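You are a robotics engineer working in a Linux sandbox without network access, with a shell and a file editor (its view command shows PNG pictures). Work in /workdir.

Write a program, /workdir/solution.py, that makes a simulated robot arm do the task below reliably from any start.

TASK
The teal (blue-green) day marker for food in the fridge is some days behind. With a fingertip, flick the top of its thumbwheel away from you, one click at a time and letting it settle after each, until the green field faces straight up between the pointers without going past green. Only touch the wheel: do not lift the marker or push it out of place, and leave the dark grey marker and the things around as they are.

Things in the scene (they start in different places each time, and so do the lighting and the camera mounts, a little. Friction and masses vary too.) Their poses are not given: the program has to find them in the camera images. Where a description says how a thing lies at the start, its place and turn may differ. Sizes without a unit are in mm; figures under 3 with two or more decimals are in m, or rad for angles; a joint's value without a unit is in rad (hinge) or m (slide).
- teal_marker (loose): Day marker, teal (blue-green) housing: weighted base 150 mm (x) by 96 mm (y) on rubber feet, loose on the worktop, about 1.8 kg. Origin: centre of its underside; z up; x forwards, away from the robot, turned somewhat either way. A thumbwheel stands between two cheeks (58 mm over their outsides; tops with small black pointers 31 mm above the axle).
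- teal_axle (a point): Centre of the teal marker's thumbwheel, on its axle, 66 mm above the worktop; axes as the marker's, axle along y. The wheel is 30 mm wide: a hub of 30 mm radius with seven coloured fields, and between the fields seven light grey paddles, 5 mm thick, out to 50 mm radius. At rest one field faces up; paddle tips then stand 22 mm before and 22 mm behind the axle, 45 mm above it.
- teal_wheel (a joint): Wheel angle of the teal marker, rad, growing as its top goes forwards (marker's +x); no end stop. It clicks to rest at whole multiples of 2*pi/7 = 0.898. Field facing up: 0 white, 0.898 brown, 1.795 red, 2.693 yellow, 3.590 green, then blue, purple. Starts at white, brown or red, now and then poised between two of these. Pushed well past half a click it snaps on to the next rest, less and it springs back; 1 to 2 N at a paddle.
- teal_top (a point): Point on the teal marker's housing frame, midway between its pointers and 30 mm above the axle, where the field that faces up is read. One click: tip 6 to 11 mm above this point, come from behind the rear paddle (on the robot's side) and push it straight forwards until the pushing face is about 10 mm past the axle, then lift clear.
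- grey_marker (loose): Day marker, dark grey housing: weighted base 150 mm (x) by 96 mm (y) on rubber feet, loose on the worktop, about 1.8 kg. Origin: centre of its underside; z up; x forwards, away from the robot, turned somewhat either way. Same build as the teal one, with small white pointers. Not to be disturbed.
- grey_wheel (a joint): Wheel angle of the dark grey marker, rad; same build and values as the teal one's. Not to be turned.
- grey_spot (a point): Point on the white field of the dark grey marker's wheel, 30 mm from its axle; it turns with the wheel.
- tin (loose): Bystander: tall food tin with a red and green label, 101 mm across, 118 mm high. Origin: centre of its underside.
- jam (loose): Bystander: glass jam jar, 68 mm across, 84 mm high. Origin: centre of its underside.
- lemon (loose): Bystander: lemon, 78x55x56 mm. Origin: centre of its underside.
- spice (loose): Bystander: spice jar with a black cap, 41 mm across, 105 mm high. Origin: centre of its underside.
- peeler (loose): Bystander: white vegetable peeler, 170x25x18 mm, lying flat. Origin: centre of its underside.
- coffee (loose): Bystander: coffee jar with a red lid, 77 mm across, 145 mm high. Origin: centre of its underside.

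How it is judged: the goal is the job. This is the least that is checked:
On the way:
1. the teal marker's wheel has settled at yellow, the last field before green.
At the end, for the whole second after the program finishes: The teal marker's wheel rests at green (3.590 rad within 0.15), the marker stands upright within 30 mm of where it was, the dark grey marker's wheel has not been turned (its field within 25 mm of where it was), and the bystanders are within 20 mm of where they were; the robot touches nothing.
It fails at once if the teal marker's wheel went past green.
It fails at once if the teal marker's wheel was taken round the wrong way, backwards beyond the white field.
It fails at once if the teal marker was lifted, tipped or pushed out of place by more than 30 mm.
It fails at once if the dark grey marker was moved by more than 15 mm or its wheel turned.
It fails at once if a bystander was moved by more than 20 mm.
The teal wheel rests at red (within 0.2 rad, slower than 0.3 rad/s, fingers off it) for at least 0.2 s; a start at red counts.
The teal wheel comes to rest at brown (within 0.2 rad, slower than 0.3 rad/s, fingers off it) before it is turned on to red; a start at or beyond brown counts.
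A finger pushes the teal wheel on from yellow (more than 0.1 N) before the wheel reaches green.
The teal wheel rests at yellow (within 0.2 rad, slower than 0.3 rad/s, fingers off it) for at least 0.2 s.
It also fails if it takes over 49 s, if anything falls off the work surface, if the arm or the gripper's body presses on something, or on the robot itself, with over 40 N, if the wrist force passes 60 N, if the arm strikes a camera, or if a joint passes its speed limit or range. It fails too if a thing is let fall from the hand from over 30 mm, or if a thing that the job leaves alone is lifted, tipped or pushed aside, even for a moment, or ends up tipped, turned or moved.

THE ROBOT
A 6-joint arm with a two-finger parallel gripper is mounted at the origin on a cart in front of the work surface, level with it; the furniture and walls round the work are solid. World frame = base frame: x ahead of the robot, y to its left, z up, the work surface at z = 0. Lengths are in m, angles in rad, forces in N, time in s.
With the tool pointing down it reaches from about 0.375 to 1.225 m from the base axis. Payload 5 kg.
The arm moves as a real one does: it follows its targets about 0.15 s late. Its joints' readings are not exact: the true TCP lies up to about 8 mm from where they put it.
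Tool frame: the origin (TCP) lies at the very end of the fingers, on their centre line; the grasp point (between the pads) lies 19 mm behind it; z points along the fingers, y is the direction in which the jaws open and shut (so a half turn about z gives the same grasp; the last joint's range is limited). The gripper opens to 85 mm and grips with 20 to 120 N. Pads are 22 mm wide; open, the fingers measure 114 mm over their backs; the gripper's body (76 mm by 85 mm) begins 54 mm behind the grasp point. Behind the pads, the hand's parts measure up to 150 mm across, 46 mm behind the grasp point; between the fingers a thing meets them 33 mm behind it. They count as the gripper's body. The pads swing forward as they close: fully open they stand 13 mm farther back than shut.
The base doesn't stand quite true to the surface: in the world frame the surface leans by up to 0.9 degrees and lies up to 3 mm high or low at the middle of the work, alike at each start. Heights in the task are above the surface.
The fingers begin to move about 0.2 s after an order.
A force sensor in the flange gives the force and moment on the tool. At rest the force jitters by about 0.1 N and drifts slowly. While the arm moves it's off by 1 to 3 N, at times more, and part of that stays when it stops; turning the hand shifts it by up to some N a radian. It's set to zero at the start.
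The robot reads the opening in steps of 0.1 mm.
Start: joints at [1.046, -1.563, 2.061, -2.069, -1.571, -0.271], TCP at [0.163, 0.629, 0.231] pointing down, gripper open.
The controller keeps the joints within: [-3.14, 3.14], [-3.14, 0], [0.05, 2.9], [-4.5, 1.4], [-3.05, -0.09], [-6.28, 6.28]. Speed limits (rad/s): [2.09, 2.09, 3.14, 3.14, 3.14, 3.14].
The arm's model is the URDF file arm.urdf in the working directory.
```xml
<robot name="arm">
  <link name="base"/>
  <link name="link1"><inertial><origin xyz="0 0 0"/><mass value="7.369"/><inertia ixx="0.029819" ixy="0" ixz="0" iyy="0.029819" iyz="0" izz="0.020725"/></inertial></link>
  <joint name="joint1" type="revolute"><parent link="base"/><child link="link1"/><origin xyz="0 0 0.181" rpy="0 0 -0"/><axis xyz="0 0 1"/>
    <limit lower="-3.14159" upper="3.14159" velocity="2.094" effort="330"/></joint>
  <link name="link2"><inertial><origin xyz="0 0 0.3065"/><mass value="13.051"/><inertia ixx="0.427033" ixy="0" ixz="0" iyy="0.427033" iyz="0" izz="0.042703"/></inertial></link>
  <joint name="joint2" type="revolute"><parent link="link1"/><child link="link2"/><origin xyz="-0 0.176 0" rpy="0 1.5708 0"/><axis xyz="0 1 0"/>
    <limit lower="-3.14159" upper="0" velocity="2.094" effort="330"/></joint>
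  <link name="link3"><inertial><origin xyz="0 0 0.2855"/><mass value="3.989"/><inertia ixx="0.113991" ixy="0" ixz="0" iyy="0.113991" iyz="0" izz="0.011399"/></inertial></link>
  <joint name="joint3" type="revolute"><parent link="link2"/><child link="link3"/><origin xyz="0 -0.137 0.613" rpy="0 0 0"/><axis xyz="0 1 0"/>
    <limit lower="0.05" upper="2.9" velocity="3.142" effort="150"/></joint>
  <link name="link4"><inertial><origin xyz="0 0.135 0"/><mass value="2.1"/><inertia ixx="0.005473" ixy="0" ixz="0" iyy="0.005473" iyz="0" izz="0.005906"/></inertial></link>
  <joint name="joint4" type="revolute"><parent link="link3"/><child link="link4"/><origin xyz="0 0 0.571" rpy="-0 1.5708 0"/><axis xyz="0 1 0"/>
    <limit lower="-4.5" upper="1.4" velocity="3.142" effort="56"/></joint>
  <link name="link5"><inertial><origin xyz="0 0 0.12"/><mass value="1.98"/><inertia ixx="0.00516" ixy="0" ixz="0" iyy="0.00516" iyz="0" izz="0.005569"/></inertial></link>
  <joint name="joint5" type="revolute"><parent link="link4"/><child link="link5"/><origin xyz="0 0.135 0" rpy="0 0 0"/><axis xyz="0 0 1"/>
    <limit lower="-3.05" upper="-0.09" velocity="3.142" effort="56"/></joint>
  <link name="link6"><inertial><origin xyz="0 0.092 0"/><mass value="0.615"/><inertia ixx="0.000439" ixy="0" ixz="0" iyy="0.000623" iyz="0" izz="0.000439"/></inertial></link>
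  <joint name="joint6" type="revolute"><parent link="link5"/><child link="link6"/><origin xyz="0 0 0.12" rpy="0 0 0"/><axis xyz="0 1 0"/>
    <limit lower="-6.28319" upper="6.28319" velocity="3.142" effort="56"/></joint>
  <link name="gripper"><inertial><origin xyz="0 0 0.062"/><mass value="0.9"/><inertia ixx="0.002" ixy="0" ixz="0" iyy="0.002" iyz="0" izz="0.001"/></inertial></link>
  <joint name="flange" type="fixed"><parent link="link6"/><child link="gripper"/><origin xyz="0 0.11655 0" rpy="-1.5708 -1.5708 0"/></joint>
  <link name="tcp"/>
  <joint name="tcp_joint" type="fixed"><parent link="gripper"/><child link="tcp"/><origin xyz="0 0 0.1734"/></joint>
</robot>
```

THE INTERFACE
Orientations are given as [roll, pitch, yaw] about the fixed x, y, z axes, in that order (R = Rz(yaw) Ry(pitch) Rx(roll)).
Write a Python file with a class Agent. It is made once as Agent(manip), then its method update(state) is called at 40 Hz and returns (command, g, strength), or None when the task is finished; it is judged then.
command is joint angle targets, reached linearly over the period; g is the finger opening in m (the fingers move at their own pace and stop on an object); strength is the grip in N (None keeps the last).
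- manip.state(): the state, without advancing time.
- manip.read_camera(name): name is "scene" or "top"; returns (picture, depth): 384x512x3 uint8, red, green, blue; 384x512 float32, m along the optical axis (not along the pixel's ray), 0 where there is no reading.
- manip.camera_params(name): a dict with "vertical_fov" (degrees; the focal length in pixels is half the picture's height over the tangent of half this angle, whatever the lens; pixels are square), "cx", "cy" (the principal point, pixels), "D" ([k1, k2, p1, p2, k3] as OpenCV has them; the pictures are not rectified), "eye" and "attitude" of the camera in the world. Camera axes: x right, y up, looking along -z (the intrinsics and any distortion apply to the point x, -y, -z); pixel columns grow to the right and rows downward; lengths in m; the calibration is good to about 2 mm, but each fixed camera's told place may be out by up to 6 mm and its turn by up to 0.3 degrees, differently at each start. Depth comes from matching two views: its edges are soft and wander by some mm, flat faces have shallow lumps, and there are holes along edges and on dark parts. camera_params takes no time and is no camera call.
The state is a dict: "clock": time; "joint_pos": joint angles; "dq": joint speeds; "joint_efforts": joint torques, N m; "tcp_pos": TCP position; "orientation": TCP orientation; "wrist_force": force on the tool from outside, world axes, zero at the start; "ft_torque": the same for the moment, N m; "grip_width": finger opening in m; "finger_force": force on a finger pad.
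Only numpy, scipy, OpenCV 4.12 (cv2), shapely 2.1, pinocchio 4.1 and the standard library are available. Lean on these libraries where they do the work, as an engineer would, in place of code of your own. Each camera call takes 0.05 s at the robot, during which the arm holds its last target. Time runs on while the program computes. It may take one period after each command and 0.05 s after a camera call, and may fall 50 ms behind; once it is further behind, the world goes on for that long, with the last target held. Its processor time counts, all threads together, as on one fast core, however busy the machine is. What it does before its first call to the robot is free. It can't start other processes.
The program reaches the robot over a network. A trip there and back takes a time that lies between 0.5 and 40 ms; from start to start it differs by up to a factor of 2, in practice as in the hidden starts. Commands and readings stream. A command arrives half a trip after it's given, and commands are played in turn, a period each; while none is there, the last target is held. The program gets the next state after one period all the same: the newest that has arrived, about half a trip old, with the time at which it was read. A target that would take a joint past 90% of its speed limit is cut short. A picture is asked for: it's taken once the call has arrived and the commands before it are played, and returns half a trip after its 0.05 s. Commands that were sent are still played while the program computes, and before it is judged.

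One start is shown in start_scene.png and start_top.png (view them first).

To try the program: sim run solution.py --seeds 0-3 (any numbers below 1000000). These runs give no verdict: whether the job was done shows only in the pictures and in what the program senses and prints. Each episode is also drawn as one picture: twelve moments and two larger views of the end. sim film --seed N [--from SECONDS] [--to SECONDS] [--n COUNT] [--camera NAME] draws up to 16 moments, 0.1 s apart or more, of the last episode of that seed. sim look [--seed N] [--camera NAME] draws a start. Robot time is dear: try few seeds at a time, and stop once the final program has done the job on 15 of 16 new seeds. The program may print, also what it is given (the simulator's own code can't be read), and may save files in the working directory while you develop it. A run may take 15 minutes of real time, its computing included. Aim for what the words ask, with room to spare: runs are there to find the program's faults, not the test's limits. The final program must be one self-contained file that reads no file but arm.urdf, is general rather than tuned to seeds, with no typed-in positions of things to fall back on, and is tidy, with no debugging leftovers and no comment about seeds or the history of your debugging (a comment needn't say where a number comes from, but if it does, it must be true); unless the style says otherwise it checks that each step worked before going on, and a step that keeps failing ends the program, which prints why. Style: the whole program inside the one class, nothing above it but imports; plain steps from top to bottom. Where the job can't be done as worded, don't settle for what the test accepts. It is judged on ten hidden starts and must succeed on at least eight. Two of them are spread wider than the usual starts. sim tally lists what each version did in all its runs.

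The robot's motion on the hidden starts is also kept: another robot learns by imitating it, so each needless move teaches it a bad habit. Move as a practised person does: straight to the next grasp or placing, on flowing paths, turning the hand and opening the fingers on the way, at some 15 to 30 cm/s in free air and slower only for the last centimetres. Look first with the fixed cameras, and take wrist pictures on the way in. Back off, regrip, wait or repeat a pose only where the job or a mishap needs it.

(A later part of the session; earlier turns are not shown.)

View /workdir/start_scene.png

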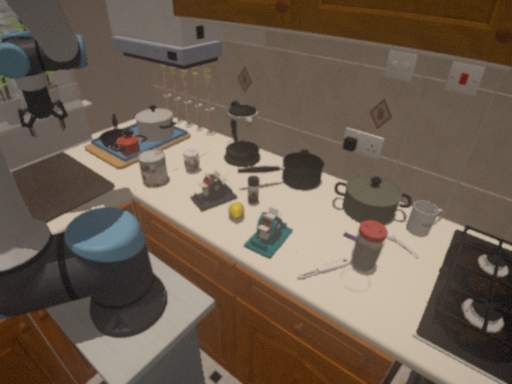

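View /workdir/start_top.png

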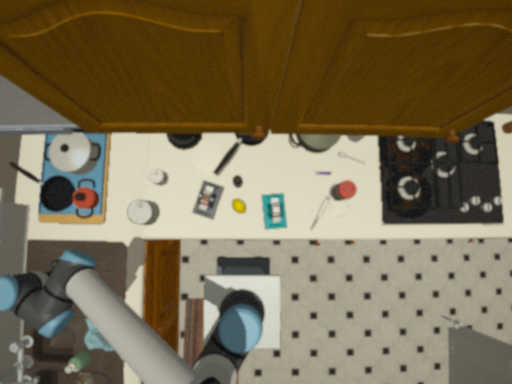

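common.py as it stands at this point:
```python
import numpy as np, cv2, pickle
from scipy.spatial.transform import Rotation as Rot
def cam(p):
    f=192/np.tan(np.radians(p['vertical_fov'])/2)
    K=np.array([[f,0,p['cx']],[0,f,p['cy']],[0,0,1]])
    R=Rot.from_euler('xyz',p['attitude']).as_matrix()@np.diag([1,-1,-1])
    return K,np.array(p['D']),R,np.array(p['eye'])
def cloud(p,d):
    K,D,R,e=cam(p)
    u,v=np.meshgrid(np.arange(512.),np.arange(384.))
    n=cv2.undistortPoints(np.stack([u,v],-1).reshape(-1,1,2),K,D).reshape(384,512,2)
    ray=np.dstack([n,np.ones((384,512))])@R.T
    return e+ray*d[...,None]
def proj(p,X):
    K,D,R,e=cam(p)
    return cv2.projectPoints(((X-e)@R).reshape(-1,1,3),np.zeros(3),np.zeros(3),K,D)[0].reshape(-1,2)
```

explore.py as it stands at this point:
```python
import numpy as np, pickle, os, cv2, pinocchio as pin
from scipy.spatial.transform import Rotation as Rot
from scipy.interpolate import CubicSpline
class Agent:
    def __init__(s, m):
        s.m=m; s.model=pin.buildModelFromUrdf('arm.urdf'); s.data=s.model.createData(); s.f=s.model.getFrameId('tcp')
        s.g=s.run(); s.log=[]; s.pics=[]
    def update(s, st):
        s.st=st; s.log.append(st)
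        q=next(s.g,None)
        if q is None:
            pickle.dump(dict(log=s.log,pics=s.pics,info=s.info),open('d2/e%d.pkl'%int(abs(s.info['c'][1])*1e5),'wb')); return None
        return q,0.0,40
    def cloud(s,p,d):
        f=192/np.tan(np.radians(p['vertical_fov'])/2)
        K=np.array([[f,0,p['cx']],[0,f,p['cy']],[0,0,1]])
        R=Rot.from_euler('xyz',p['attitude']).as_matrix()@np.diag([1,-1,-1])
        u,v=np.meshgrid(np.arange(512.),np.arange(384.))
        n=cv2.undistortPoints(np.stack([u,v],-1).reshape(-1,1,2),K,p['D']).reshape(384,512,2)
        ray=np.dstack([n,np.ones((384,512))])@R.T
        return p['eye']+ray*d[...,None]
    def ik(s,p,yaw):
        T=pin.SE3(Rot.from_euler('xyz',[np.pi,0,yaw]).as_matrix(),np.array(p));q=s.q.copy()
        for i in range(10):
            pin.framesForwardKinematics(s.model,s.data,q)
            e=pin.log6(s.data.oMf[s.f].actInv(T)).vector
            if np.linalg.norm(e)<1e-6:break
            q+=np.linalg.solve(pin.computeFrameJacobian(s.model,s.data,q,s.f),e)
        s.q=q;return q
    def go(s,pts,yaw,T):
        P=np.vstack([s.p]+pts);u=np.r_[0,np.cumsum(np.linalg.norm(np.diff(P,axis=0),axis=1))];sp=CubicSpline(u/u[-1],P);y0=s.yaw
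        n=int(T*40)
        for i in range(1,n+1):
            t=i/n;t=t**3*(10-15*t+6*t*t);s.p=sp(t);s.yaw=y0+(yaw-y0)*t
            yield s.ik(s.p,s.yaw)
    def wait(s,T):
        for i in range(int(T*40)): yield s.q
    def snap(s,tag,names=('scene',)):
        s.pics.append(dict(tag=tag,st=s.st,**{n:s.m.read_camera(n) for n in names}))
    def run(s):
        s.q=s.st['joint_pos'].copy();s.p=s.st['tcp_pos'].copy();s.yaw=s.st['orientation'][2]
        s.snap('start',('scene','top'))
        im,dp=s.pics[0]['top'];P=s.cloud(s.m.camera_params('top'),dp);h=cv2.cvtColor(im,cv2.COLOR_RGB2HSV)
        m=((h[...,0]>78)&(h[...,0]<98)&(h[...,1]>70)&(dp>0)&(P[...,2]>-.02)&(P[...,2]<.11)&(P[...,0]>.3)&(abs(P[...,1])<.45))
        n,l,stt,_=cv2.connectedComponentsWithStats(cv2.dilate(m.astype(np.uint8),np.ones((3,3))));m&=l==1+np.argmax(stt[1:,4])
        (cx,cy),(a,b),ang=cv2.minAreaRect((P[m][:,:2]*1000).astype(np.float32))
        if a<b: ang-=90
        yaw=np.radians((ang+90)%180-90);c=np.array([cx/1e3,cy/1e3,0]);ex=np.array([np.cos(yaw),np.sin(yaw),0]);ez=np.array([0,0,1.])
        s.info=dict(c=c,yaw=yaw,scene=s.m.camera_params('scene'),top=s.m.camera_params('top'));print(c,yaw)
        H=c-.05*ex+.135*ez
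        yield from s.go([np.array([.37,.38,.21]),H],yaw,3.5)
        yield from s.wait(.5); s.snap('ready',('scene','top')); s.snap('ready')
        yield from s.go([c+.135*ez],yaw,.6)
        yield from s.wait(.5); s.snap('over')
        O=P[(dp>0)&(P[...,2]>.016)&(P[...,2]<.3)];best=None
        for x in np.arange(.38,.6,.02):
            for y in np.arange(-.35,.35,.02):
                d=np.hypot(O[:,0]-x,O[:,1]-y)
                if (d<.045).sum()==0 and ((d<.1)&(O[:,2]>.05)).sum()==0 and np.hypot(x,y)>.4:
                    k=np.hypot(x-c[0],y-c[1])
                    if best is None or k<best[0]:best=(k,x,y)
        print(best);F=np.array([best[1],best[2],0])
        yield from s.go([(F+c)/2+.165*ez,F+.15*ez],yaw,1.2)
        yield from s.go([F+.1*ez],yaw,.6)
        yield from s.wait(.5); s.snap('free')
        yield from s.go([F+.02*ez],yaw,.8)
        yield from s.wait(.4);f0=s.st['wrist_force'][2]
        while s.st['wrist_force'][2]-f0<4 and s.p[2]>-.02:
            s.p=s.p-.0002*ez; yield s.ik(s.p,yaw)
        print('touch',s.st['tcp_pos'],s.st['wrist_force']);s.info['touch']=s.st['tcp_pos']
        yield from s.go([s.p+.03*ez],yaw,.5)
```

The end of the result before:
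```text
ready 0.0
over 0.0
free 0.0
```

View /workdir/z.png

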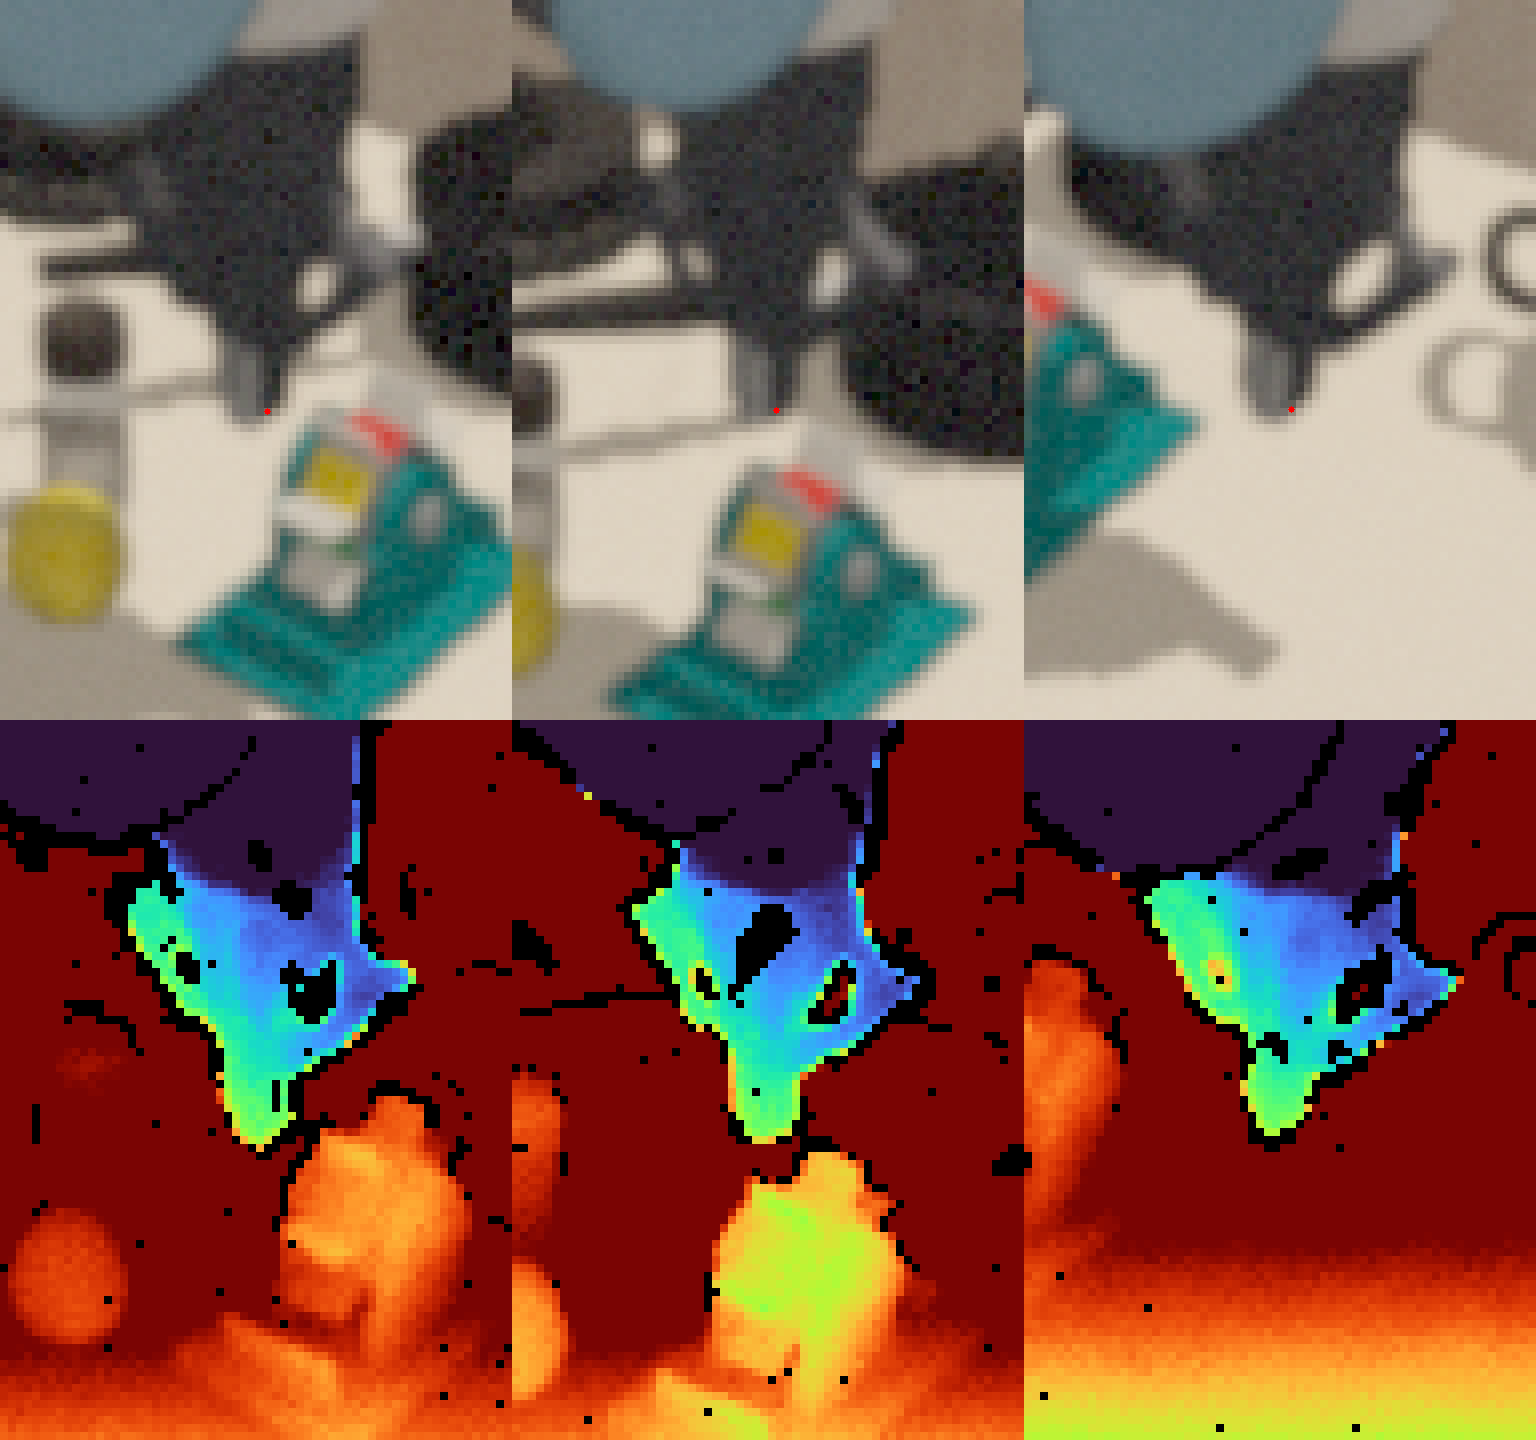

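```bash
cd /workdir; sim film --seed 2 --from 3.9 --to 5.3 --n 2 --camera scene; sim film --seed 0 --from 3.9 --to 5.3 --n 2 --camera scene; ls pics; sim look --camera xx
```

```text
picture: /workdir/pics/part_0_2.png
picture: /workdir/pics/part_1_0.png
film_9_0.png
film_9_1.png
film_9_2.png
part_0_2.png
part_1_0.png
refused: cameras: scene, top
```

View /workdir/pics/part_0_2.png

View /workdir/pics/part_1_0.png

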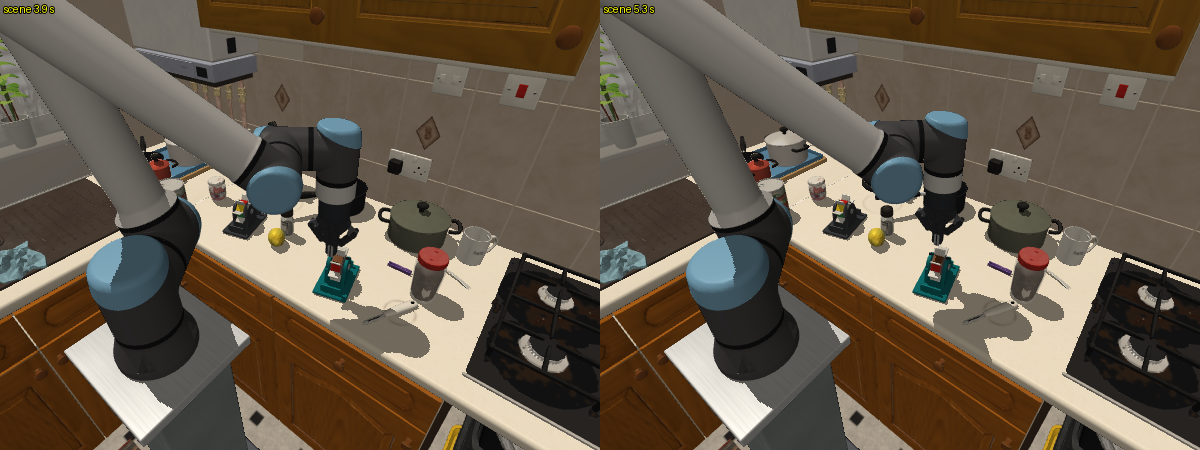

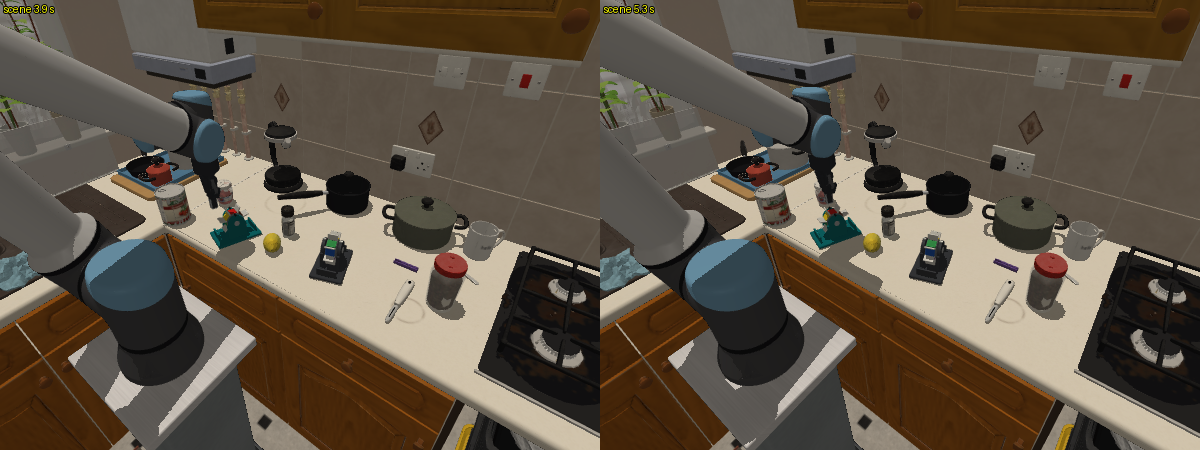

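```bash
cd /workdir; python3 - <<'E'
s=open('explore.py').read()
s=s.replace("s.snap('over')","s.snap('over'); s.snap('over')").replace("s.snap('free')","s.snap('free'); s.snap('free')")
s=s.replace("F+.02*ez","F+.013*ez").replace("-f0<4","-f0<1.5").replace(".0002*ez",".00007*ez")
s=s.replace("(d<.045).sum()==0 and ((d<.1)&(O[:,2]>.05)).sum()==0","(d<.04).sum()<3 and ((d<.085)&(O[:,2]>.05)).sum()==0").replace("P[...,2]>.016","P[...,2]>.02")
s=s.replace("s.snap('ready',('scene','top')); s.snap('ready')","s.snap('ready',('scene','top')); s.snap('ready')").replace("s.snap('start',('scene','top'))","s.snap('start',('scene','top'));s.snap('start')")
open('explore.py','w').write(s)
E
sim run explore.py --seeds 6-10; ls d2
```

```text
seed 6: ran (15.24 s)
  peaks (forces smoothed over 0.04 s; joint_speed as a share of its limit): {'wrist_N': 26.92, 'joint_speed': 0.5}
  printed:
    [ 0.4916925  -0.19860522  0.        ] 0.6454257454542461
    (np.float64(0.12181003040113285), np.float64(0.38), np.float64(-0.1499999999999998))
    touch [ 0.38000535 -0.15000446  0.00243781] [ 0.8845166  -1.67319271  3.576752  ]
seed 7: ran (15.43 s)
  peaks (forces smoothed over 0.04 s; joint_speed as a share of its limit): {'wrist_N': 27.83, 'joint_speed': 0.42}
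  printed:
    [ 0.4704238  -0.09602973  0.        ] -0.36733393705431894
    (np.float64(0.1174305010818581), np.float64(0.4), np.float64(-0.18999999999999984))
    touch [ 0.40001062 -0.19000894  0.00181236] [-2.22347412 -2.5914167   5.24871212]
seed 8: ran (13.77 s)
  peaks (forces smoothed over 0.04 s; joint_speed as a share of its limit): {'wrist_N': 20.71, 'joint_speed': 0.21}
  printed:
    [0.49005798 0.31409848 0.        ] 0.03883782692776387
    (np.float64(0.12450540479875116), np.float64(0.4800000000000001), np.float64(0.1900000000000005))
    touch [0.4800281  0.19000847 0.00635488] [-4.31377147  6.39798892  5.49700738]
seed 9: ran (15.57 s, 0.07 s of it while the program computed)
  peaks (forces smoothed over 0.04 s; joint_speed as a share of its limit): {'wrist_N': 22.91, 'joint_speed': 0.44}
  printed:
    [ 0.48594119 -0.11036749  0.        ] 0.06166184151666431
    (np.float64(0.11947752475276209), np.float64(0.42000000000000004), np.float64(-0.20999999999999985))
    touch [ 0.42000594 -0.21000645  0.00152835] [-3.57096929 -2.29009042  1.49371039]
seed 10: ran (12.64 s)
  peaks (forces smoothed over 0.04 s; joint_speed as a share of its limit): {'wrist_N': 1.03, 'joint_speed': 0.49}
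  printed:
    [ 0.46364902 -0.18195134  0.        ] 0.2336499248798232
    (np.float64(0.11399959179192193), np.float64(0.5000000000000001), np.float64(-0.2899999999999999))
    touch [ 0.50000089 -0.29000001  0.00971368] [1.55187593 1.55091723 0.96267106]
seed 6 drawn, picture: /workdir/pics/film_14_6.png
seed 7 drawn, picture: /workdir/pics/film_14_7.png
seed 8 drawn, picture: /workdir/pics/film_14_8.png
seed 9 drawn, picture: /workdir/pics/film_14_9.png
seed 10 drawn, picture: /workdir/pics/film_14_10.png
5 run
e11036.pkl
e18195.pkl
e19860.pkl
e31409.pkl
e7519.pkl
e9602.pkl
```

```bash
cd /workdir; cat > v4.py <<'E'
from common import *
import glob
cols=[]
for f in sorted(glob.glob('d2/*.pkl')):
  d=pickle.load(open(f,'rb'));p=d['info']['scene'];col=[]
  for pic in [x for x in d['pics'] if x['tag']=='over']*2:
    if len(col)==4:break
    im,dp=pic['scene'];P=cloud(p,dp);t=pic['st']['tcp_pos']
    uv=proj(p,t)[0];u,v=uv.astype(int);s=np.s_[v-28:v+18,u-20:u+20]
    a=cv2.resize((255*(im[s][...,::-1]/255)**.7).astype(np.uint8),None,fx=8,fy=8,interpolation=cv2.INTER_NEAREST)
    K,D,R,e=cam(p);d0=((t-e)@R)[2]
    z=cv2.applyColorMap(np.clip((dp[s]-d0+.07)/.14*255,0,255).astype(np.uint8),cv2.COLORMAP_TURBO);z[dp[s]==0]=0
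    col+=[a,cv2.resize(z,None,fx=8,fy=8,interpolation=cv2.INTER_NEAREST)]
  cols.append(cv2.vconcat(col))
cv2.imwrite('z.png',cv2.hconcat(cols))
E
python3 v4.py
```

View /workdir/z.png

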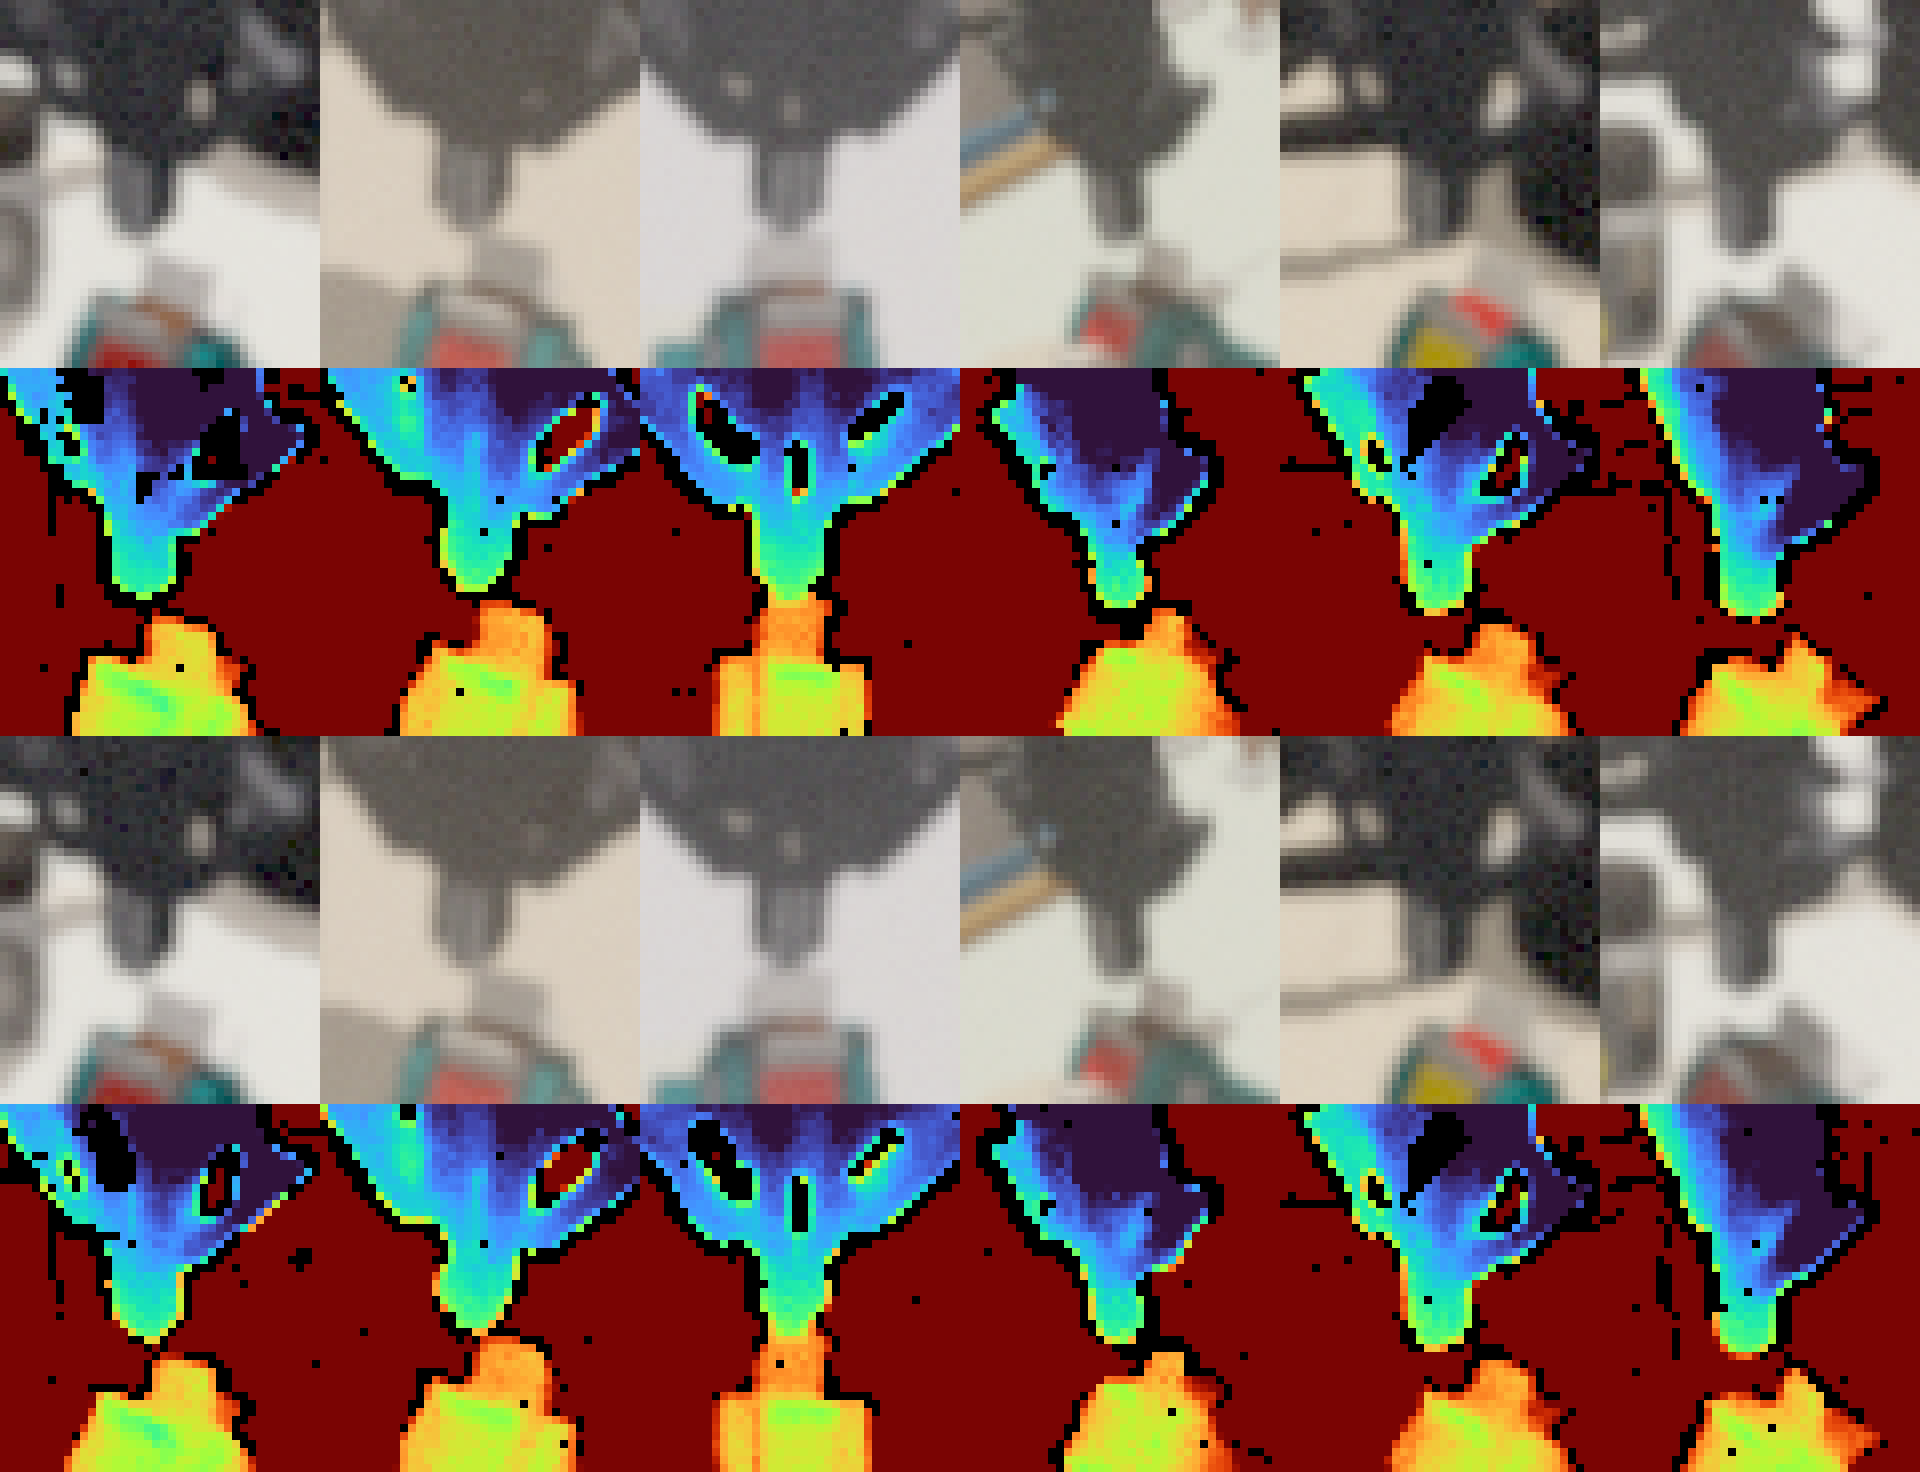

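```bash
cd /workdir; cat > v5.py <<'E'
from common import *
import glob
from scipy.optimize import least_squares
S=[]
for f in sorted(glob.glob('data/*.pkl')):
    d=pickle.load(open(f,'rb'));S.append((d['top'][0],d['top_p'],d['scene'][0],d['scene_p']))
for f in sorted(glob.glob('d2/*.pkl')):
    d=pickle.load(open(f,'rb'));S.append((d['pics'][0]['top'],d['info']['top'],d['pics'][0]['scene'],d['info']['scene']))
def box(L,lo,hi):
    q=np.maximum(np.array(lo)-L,L-np.array(hi));return np.linalg.norm(np.maximum(q,0),axis=1)+np.minimum(q.max(1),0)
def sdf(L,D):
    A=L.copy();A[:,:2]=abs(A[:,:2])
    r=np.hypot(A[:,0],np.maximum(A[:,2]-66,0))
    ch=np.maximum(r-D[4],np.maximum(A[:,1]-29,D[5]-A[:,1]))
    rr=np.hypot(L[:,0],L[:,2]-66)
    hub=np.maximum(rr-30,A[:,1]-15)
    return np.min([box(A,[-1e3,-1e3,-50],[75,48,D[0]]),box(A,[D[1],-99,0],[D[1]+5,D[2],D[3]]),ch,hub],0)
allp=[];allc=[]
D=[12,59,30,30,26,20]
for (im,dp),tp,(im2,dp2),sp in S:
    P=cloud(tp,dp);h=cv2.cvtColor(im,cv2.COLOR_RGB2HSV)
    m=((h[...,0]>78)&(h[...,0]<98)&(h[...,1]>70)&(dp>0)&(P[...,2]>-.02)&(P[...,2]<.11)&(P[...,0]>.3))
    n,l,stt,_=cv2.connectedComponentsWithStats(cv2.dilate(m.astype(np.uint8),np.ones((3,3))));m&=l==1+np.argmax(stt[1:,4])
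    (cx,cy),(a,b),ang=cv2.minAreaRect((P[m][:,:2]*1000).astype(np.float32))
    if a<b: ang-=90
    yaw=np.radians((ang+90)%180-90)
    P=cloud(sp,dp2)[dp2>0]*1000;C=im2[dp2>0]
    r=np.hypot(P[:,0]-cx,P[:,1]-cy);Q=P[(r>100)&(r<220)&(abs(P[:,2])<20)]
    for i in range(5):
        A=np.c_[Q[:,0]-cx,Q[:,1]-cy,np.ones(len(Q))];w=np.linalg.lstsq(A,Q[:,2],rcond=None)[0];e=Q[:,2]-A@w;Q=Q[abs(e)<2.5*e.std()]
    P=P.copy();P[:,2]-=w[0]*(P[:,0]-cx)+w[1]*(P[:,1]-cy)+w[2]
    def loc(P,x): return (P-[x[0],x[1],0])@Rot.from_euler('z',x[2]).as_matrix()
    x=[cx,cy,yaw]
    for it in range(2):
        L=loc(P,x);g=(abs(L[:,0])<85)&(abs(L[:,1])<58)&(L[:,2]>6)&(L[:,2]<120)
        x=least_squares(lambda x:sdf(loc(P[g],x),D),x,loss='cauchy',f_scale=2,x_scale=[1,1,.02]).x
    print(np.round([cx,cy,np.degrees(yaw)],1),np.round([x[0]-cx,x[1]-cy,np.degrees(x[2]-yaw)],1),sorted(np.round([a,b])),np.round(w,3),np.sort(stt[1:,4])[-2:], np.median(h[m],0))
    allp.append(loc(P[g],x));allc.append(C[g])
L=np.vstack(allp);C=np.vstack(allc)
print(least_squares(lambda D:sdf(L,D),D,loss='cauchy',f_scale=2).x)
img=np.full((1400,1600,3),255,np.uint8)
for z in range(0,130,10): cv2.line(img,(0,680-z*5),(1600,680-z*5),(255,150,150),1)
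for x in range(-80,90,10): cv2.line(img,(450+x*5,0),(450+x*5,1400),(255,150,150),1)
for x in range(-60,70,10): cv2.line(img,(1250+x*5,0),(1250+x*5,700),(255,150,150),1)
for p,c in zip(L,C):
    c=tuple(int(x) for x in c[::-1])
    if abs(p[1])<12:cv2.circle(img,(int(450+p[0]*5),int(680-p[2]*5)),2,c,-1)
    if -31<p[1]<-21:cv2.circle(img,(int(1250+p[0]*4),int(1350-p[2]*4)),2,c,-1)
    cv2.circle(img,(int(1250+p[1]*5),int(680-p[2]*5)),2,c,-1)
    if p[2]>18:cv2.circle(img,(int(450+p[0]*5),int(1050-p[1]*5)),2,c,-1)
cv2.imwrite('z.png',img)
E
python3 v5.py
```

View /workdir/z.png

```bash
cd /workdir; python3 -c "
import pickle,numpy as np
d=pickle.load(open('d2/e9602.pkl','rb'));L=d['log']
for s in L[128:200:2]: print(round(s['clock'],3),np.round(s['tcp_pos']*1000,1),np.round(s['wrist_force'],1),s['grip_width'])
print([round(s['grip_width'],3) for s in L[:70:5]])
"
```

```text
[407.3 174.3  31.3] [0.2 4.9 1.6] [np.float64(91.0), np.float64(141.0)] [0.007 0.011 1.213] [ 43 678] [ 90. 158. 154.]
[413.5 172.1 -22.5] [-4.8 -3.5 -1. ] [np.float64(89.0), np.float64(142.0)] [0.    0.018 9.632] [ 57 686] [ 89. 178. 132.]
[606.  742.8  88.7] [ -1.  -72.6  27.5] [np.float64(250.0), np.float64(278.0)] [-1.3000e-02  6.9000e-02  2.1995e+01] [ 621 1213] [ 97. 100. 158.]
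[ 440.2 -224.9   14.5] [-6.4  4.5  1.5] [np.float64(90.0), np.float64(141.0)] [ 0.006  0.019 -3.481] [ 44 661] [ 89.  200.  118.5]
[ 409.5 -101.2  -12.6] [ 0.2 -0.9 -0.2] [np.float64(91.0), np.float64(144.0)] [0.005 0.013 1.411] [ 52 691] [ 89. 169. 169.]
[395.8 149.2   3.3] [-1.7 -1.6  0.1] [np.float64(92.0), np.float64(145.0)] [3.000e-03 1.100e-02 5.204e+00] [ 80 719] [ 90. 197. 161.]
[ 485.9 -110.4    3.5] [-10.9  -1.5  -3.3] [np.float64(90.0), np.float64(143.0)] [5.000e-03 1.900e-02 5.756e+00] [ 51 661] [ 89.  176.  158.5]
[ 463.6 -182.    13.4] [-0.3 -1.6  2.9] [np.float64(87.0), np.float64(139.0)] [5.000e-03 1.900e-02 5.057e+00] [ 24 564] [ 87. 105. 149.]
[ 491.7 -198.6   37. ] [-0.8  0.8 -1.3] [np.float64(90.0), np.float64(142.0)] [0.006 0.015 4.611] [  9 672] [ 91. 111. 169.]
[490.1 314.1   2.2] [ 3.2  0.5 -1.7] [np.float64(91.0), np.float64(146.0)] [4.000e-03 8.000e-03 7.607e+00] [ 62 674] [ 88. 186. 157.]
[571.7 744.5  87.8] [ -5.3 -80.2  17.3] [np.float64(149.0), np.float64(279.0)] [-6.0000e-03  1.8000e-02  1.3449e+01] [ 609 1048] [ 97.  100.  157.5]
[470.4 -96.  -21. ] [-3.5 -0.5 -1.1] [np.float64(90.0), np.float64(144.0)] [ 0.004  0.018 -0.51 ] [ 65 712] [ 90. 183. 155.]
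[12.18009601 57.06387365 38.76926878 33.87953951 29.51287833 19.09121931]
```

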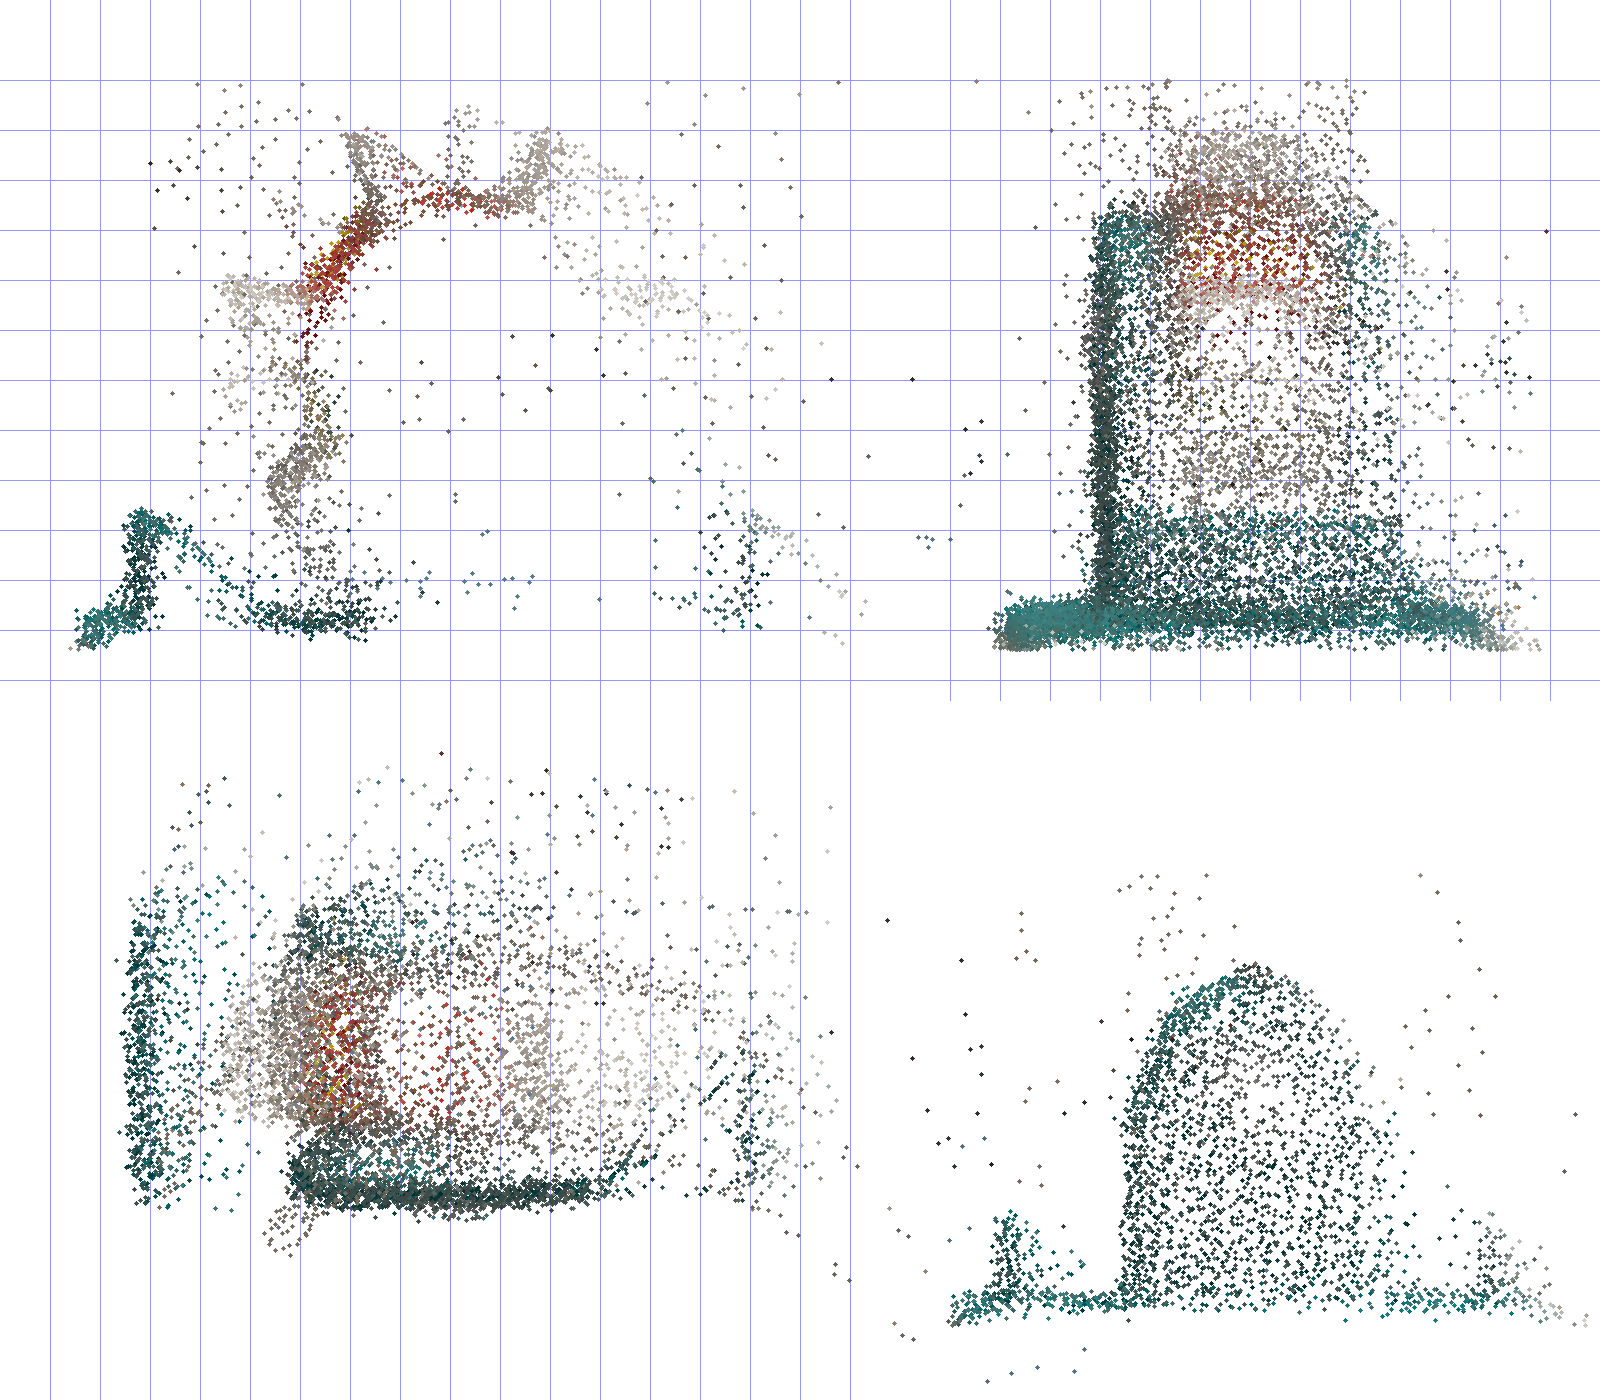

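```text
3.433 [426.9 -59.3 138.6] [-2.2 -3.5  0.4] 0.0
3.483 [426.2 -64.1 137.7] [-1.7 -3.9 -0.6] 0.0
3.533 [425.5 -67.9 137. ] [-0.6 -3.3  0.9] 0.0
3.583 [425.  -71.  136.4] [-1.7 -2.8 -0.3] 0.0
3.633 [424.6 -73.4 135.9] [-1.5 -2.8 -1. ] 0.0
3.683 [424.3 -75.2 135.6] [-1.8 -3.6  0. ] 0.0
3.733 [424.1 -76.4 135.3] [-1.8 -4.2 -0.8] 0.0
3.783 [423.9 -77.2 135.2] [-1.7 -4.1 -0.6] 0.0
3.833 [423.8 -77.6 135.1] [-1.5 -3.8 -0.7] 0.0
3.883 [423.8 -77.9 135. ] [-1.4 -3.3 -0.2] 0.0
3.933 [423.8 -78.  135. ] [-1.4 -3.5 -0.2] 0.0
3.983 [423.8 -78.  135. ] [-1.3 -3.4 -0.2] 0.0
4.033 [423.8 -78.1 135. ] [-1.1 -3.4  0.1] 0.0
4.083 [423.8 -78.1 135. ] [-1.3 -3.1 -0.3] 0.0
4.133 [423.8 -78.1 135. ] [-1.5 -3.1 -0.1] 0.0
4.183 [423.8 -78.1 135. ] [-1.4 -3.5 -0. ] 0.0
4.233 [423.8 -78.1 135. ] [-1.3 -2.9 -0.1] 0.0
4.542 [423.8 -78.1 135. ] [-1.7 -3.5 -0.2] 0.0
4.592 [423.8 -78.1 135. ] [-1.4 -3.2 -0.3] 0.0
4.642 [423.8 -78.1 135. ] [-1.9 -2.9 -0.1] 0.0
4.692 [424.3 -78.2 134.9] [-1.8 -3.3  0.2] 0.0
4.742 [425.7 -78.8 134.9] [-2.4 -3.2 -0. ] 0.0
4.792 [428.4 -79.8 135. ] [-3.  -2.8  1.1] 0.0
4.842 [432.6 -81.4 135. ] [-2.7 -3.3 -0.3] 0.0
4.892 [438.  -83.5 135.1] [-3.4 -3.9  0.1] 0.0
4.942 [444.3 -86.  135.1] [-2.4 -3.6  0.4] 0.0
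4.992 [450.8 -88.5 135.2] [-1.3 -3.1  1.1] 0.0
5.042 [456.8 -90.9 135.2] [-0.5 -3.3  0.1] 0.0
5.092 [461.9 -92.8 135.2] [-1.2 -2.8  0.2] 0.0
5.142 [465.6 -94.3 135.1] [-0.8 -4.2  0.2] 0.0
5.192 [467.9 -95.2 135.1] [-1.1 -4.3 -0.2] 0.0
5.242 [469.2 -95.6 135.1] [-1.4 -3.9 -0.3] 0.0
5.292 [469.8 -95.8 135. ] [-2.1 -4.  -0.1] 0.0
5.342 [470.1 -95.9 135. ] [-1.6 -4.2 -0. ] 0.0
5.392 [470.3 -96.  135. ] [-1.7 -3.9 -0. ] 0.0
5.442 [470.3 -96.  135. ] [-1.5 -3.6  0. ] 0.0
[0.085, 0.085, 0.084, 0.067, 0.049, 0.029, 0.01, 0.0, 0.0, 0.0, 0.0, 0.0, 0.0, 0.0]
```

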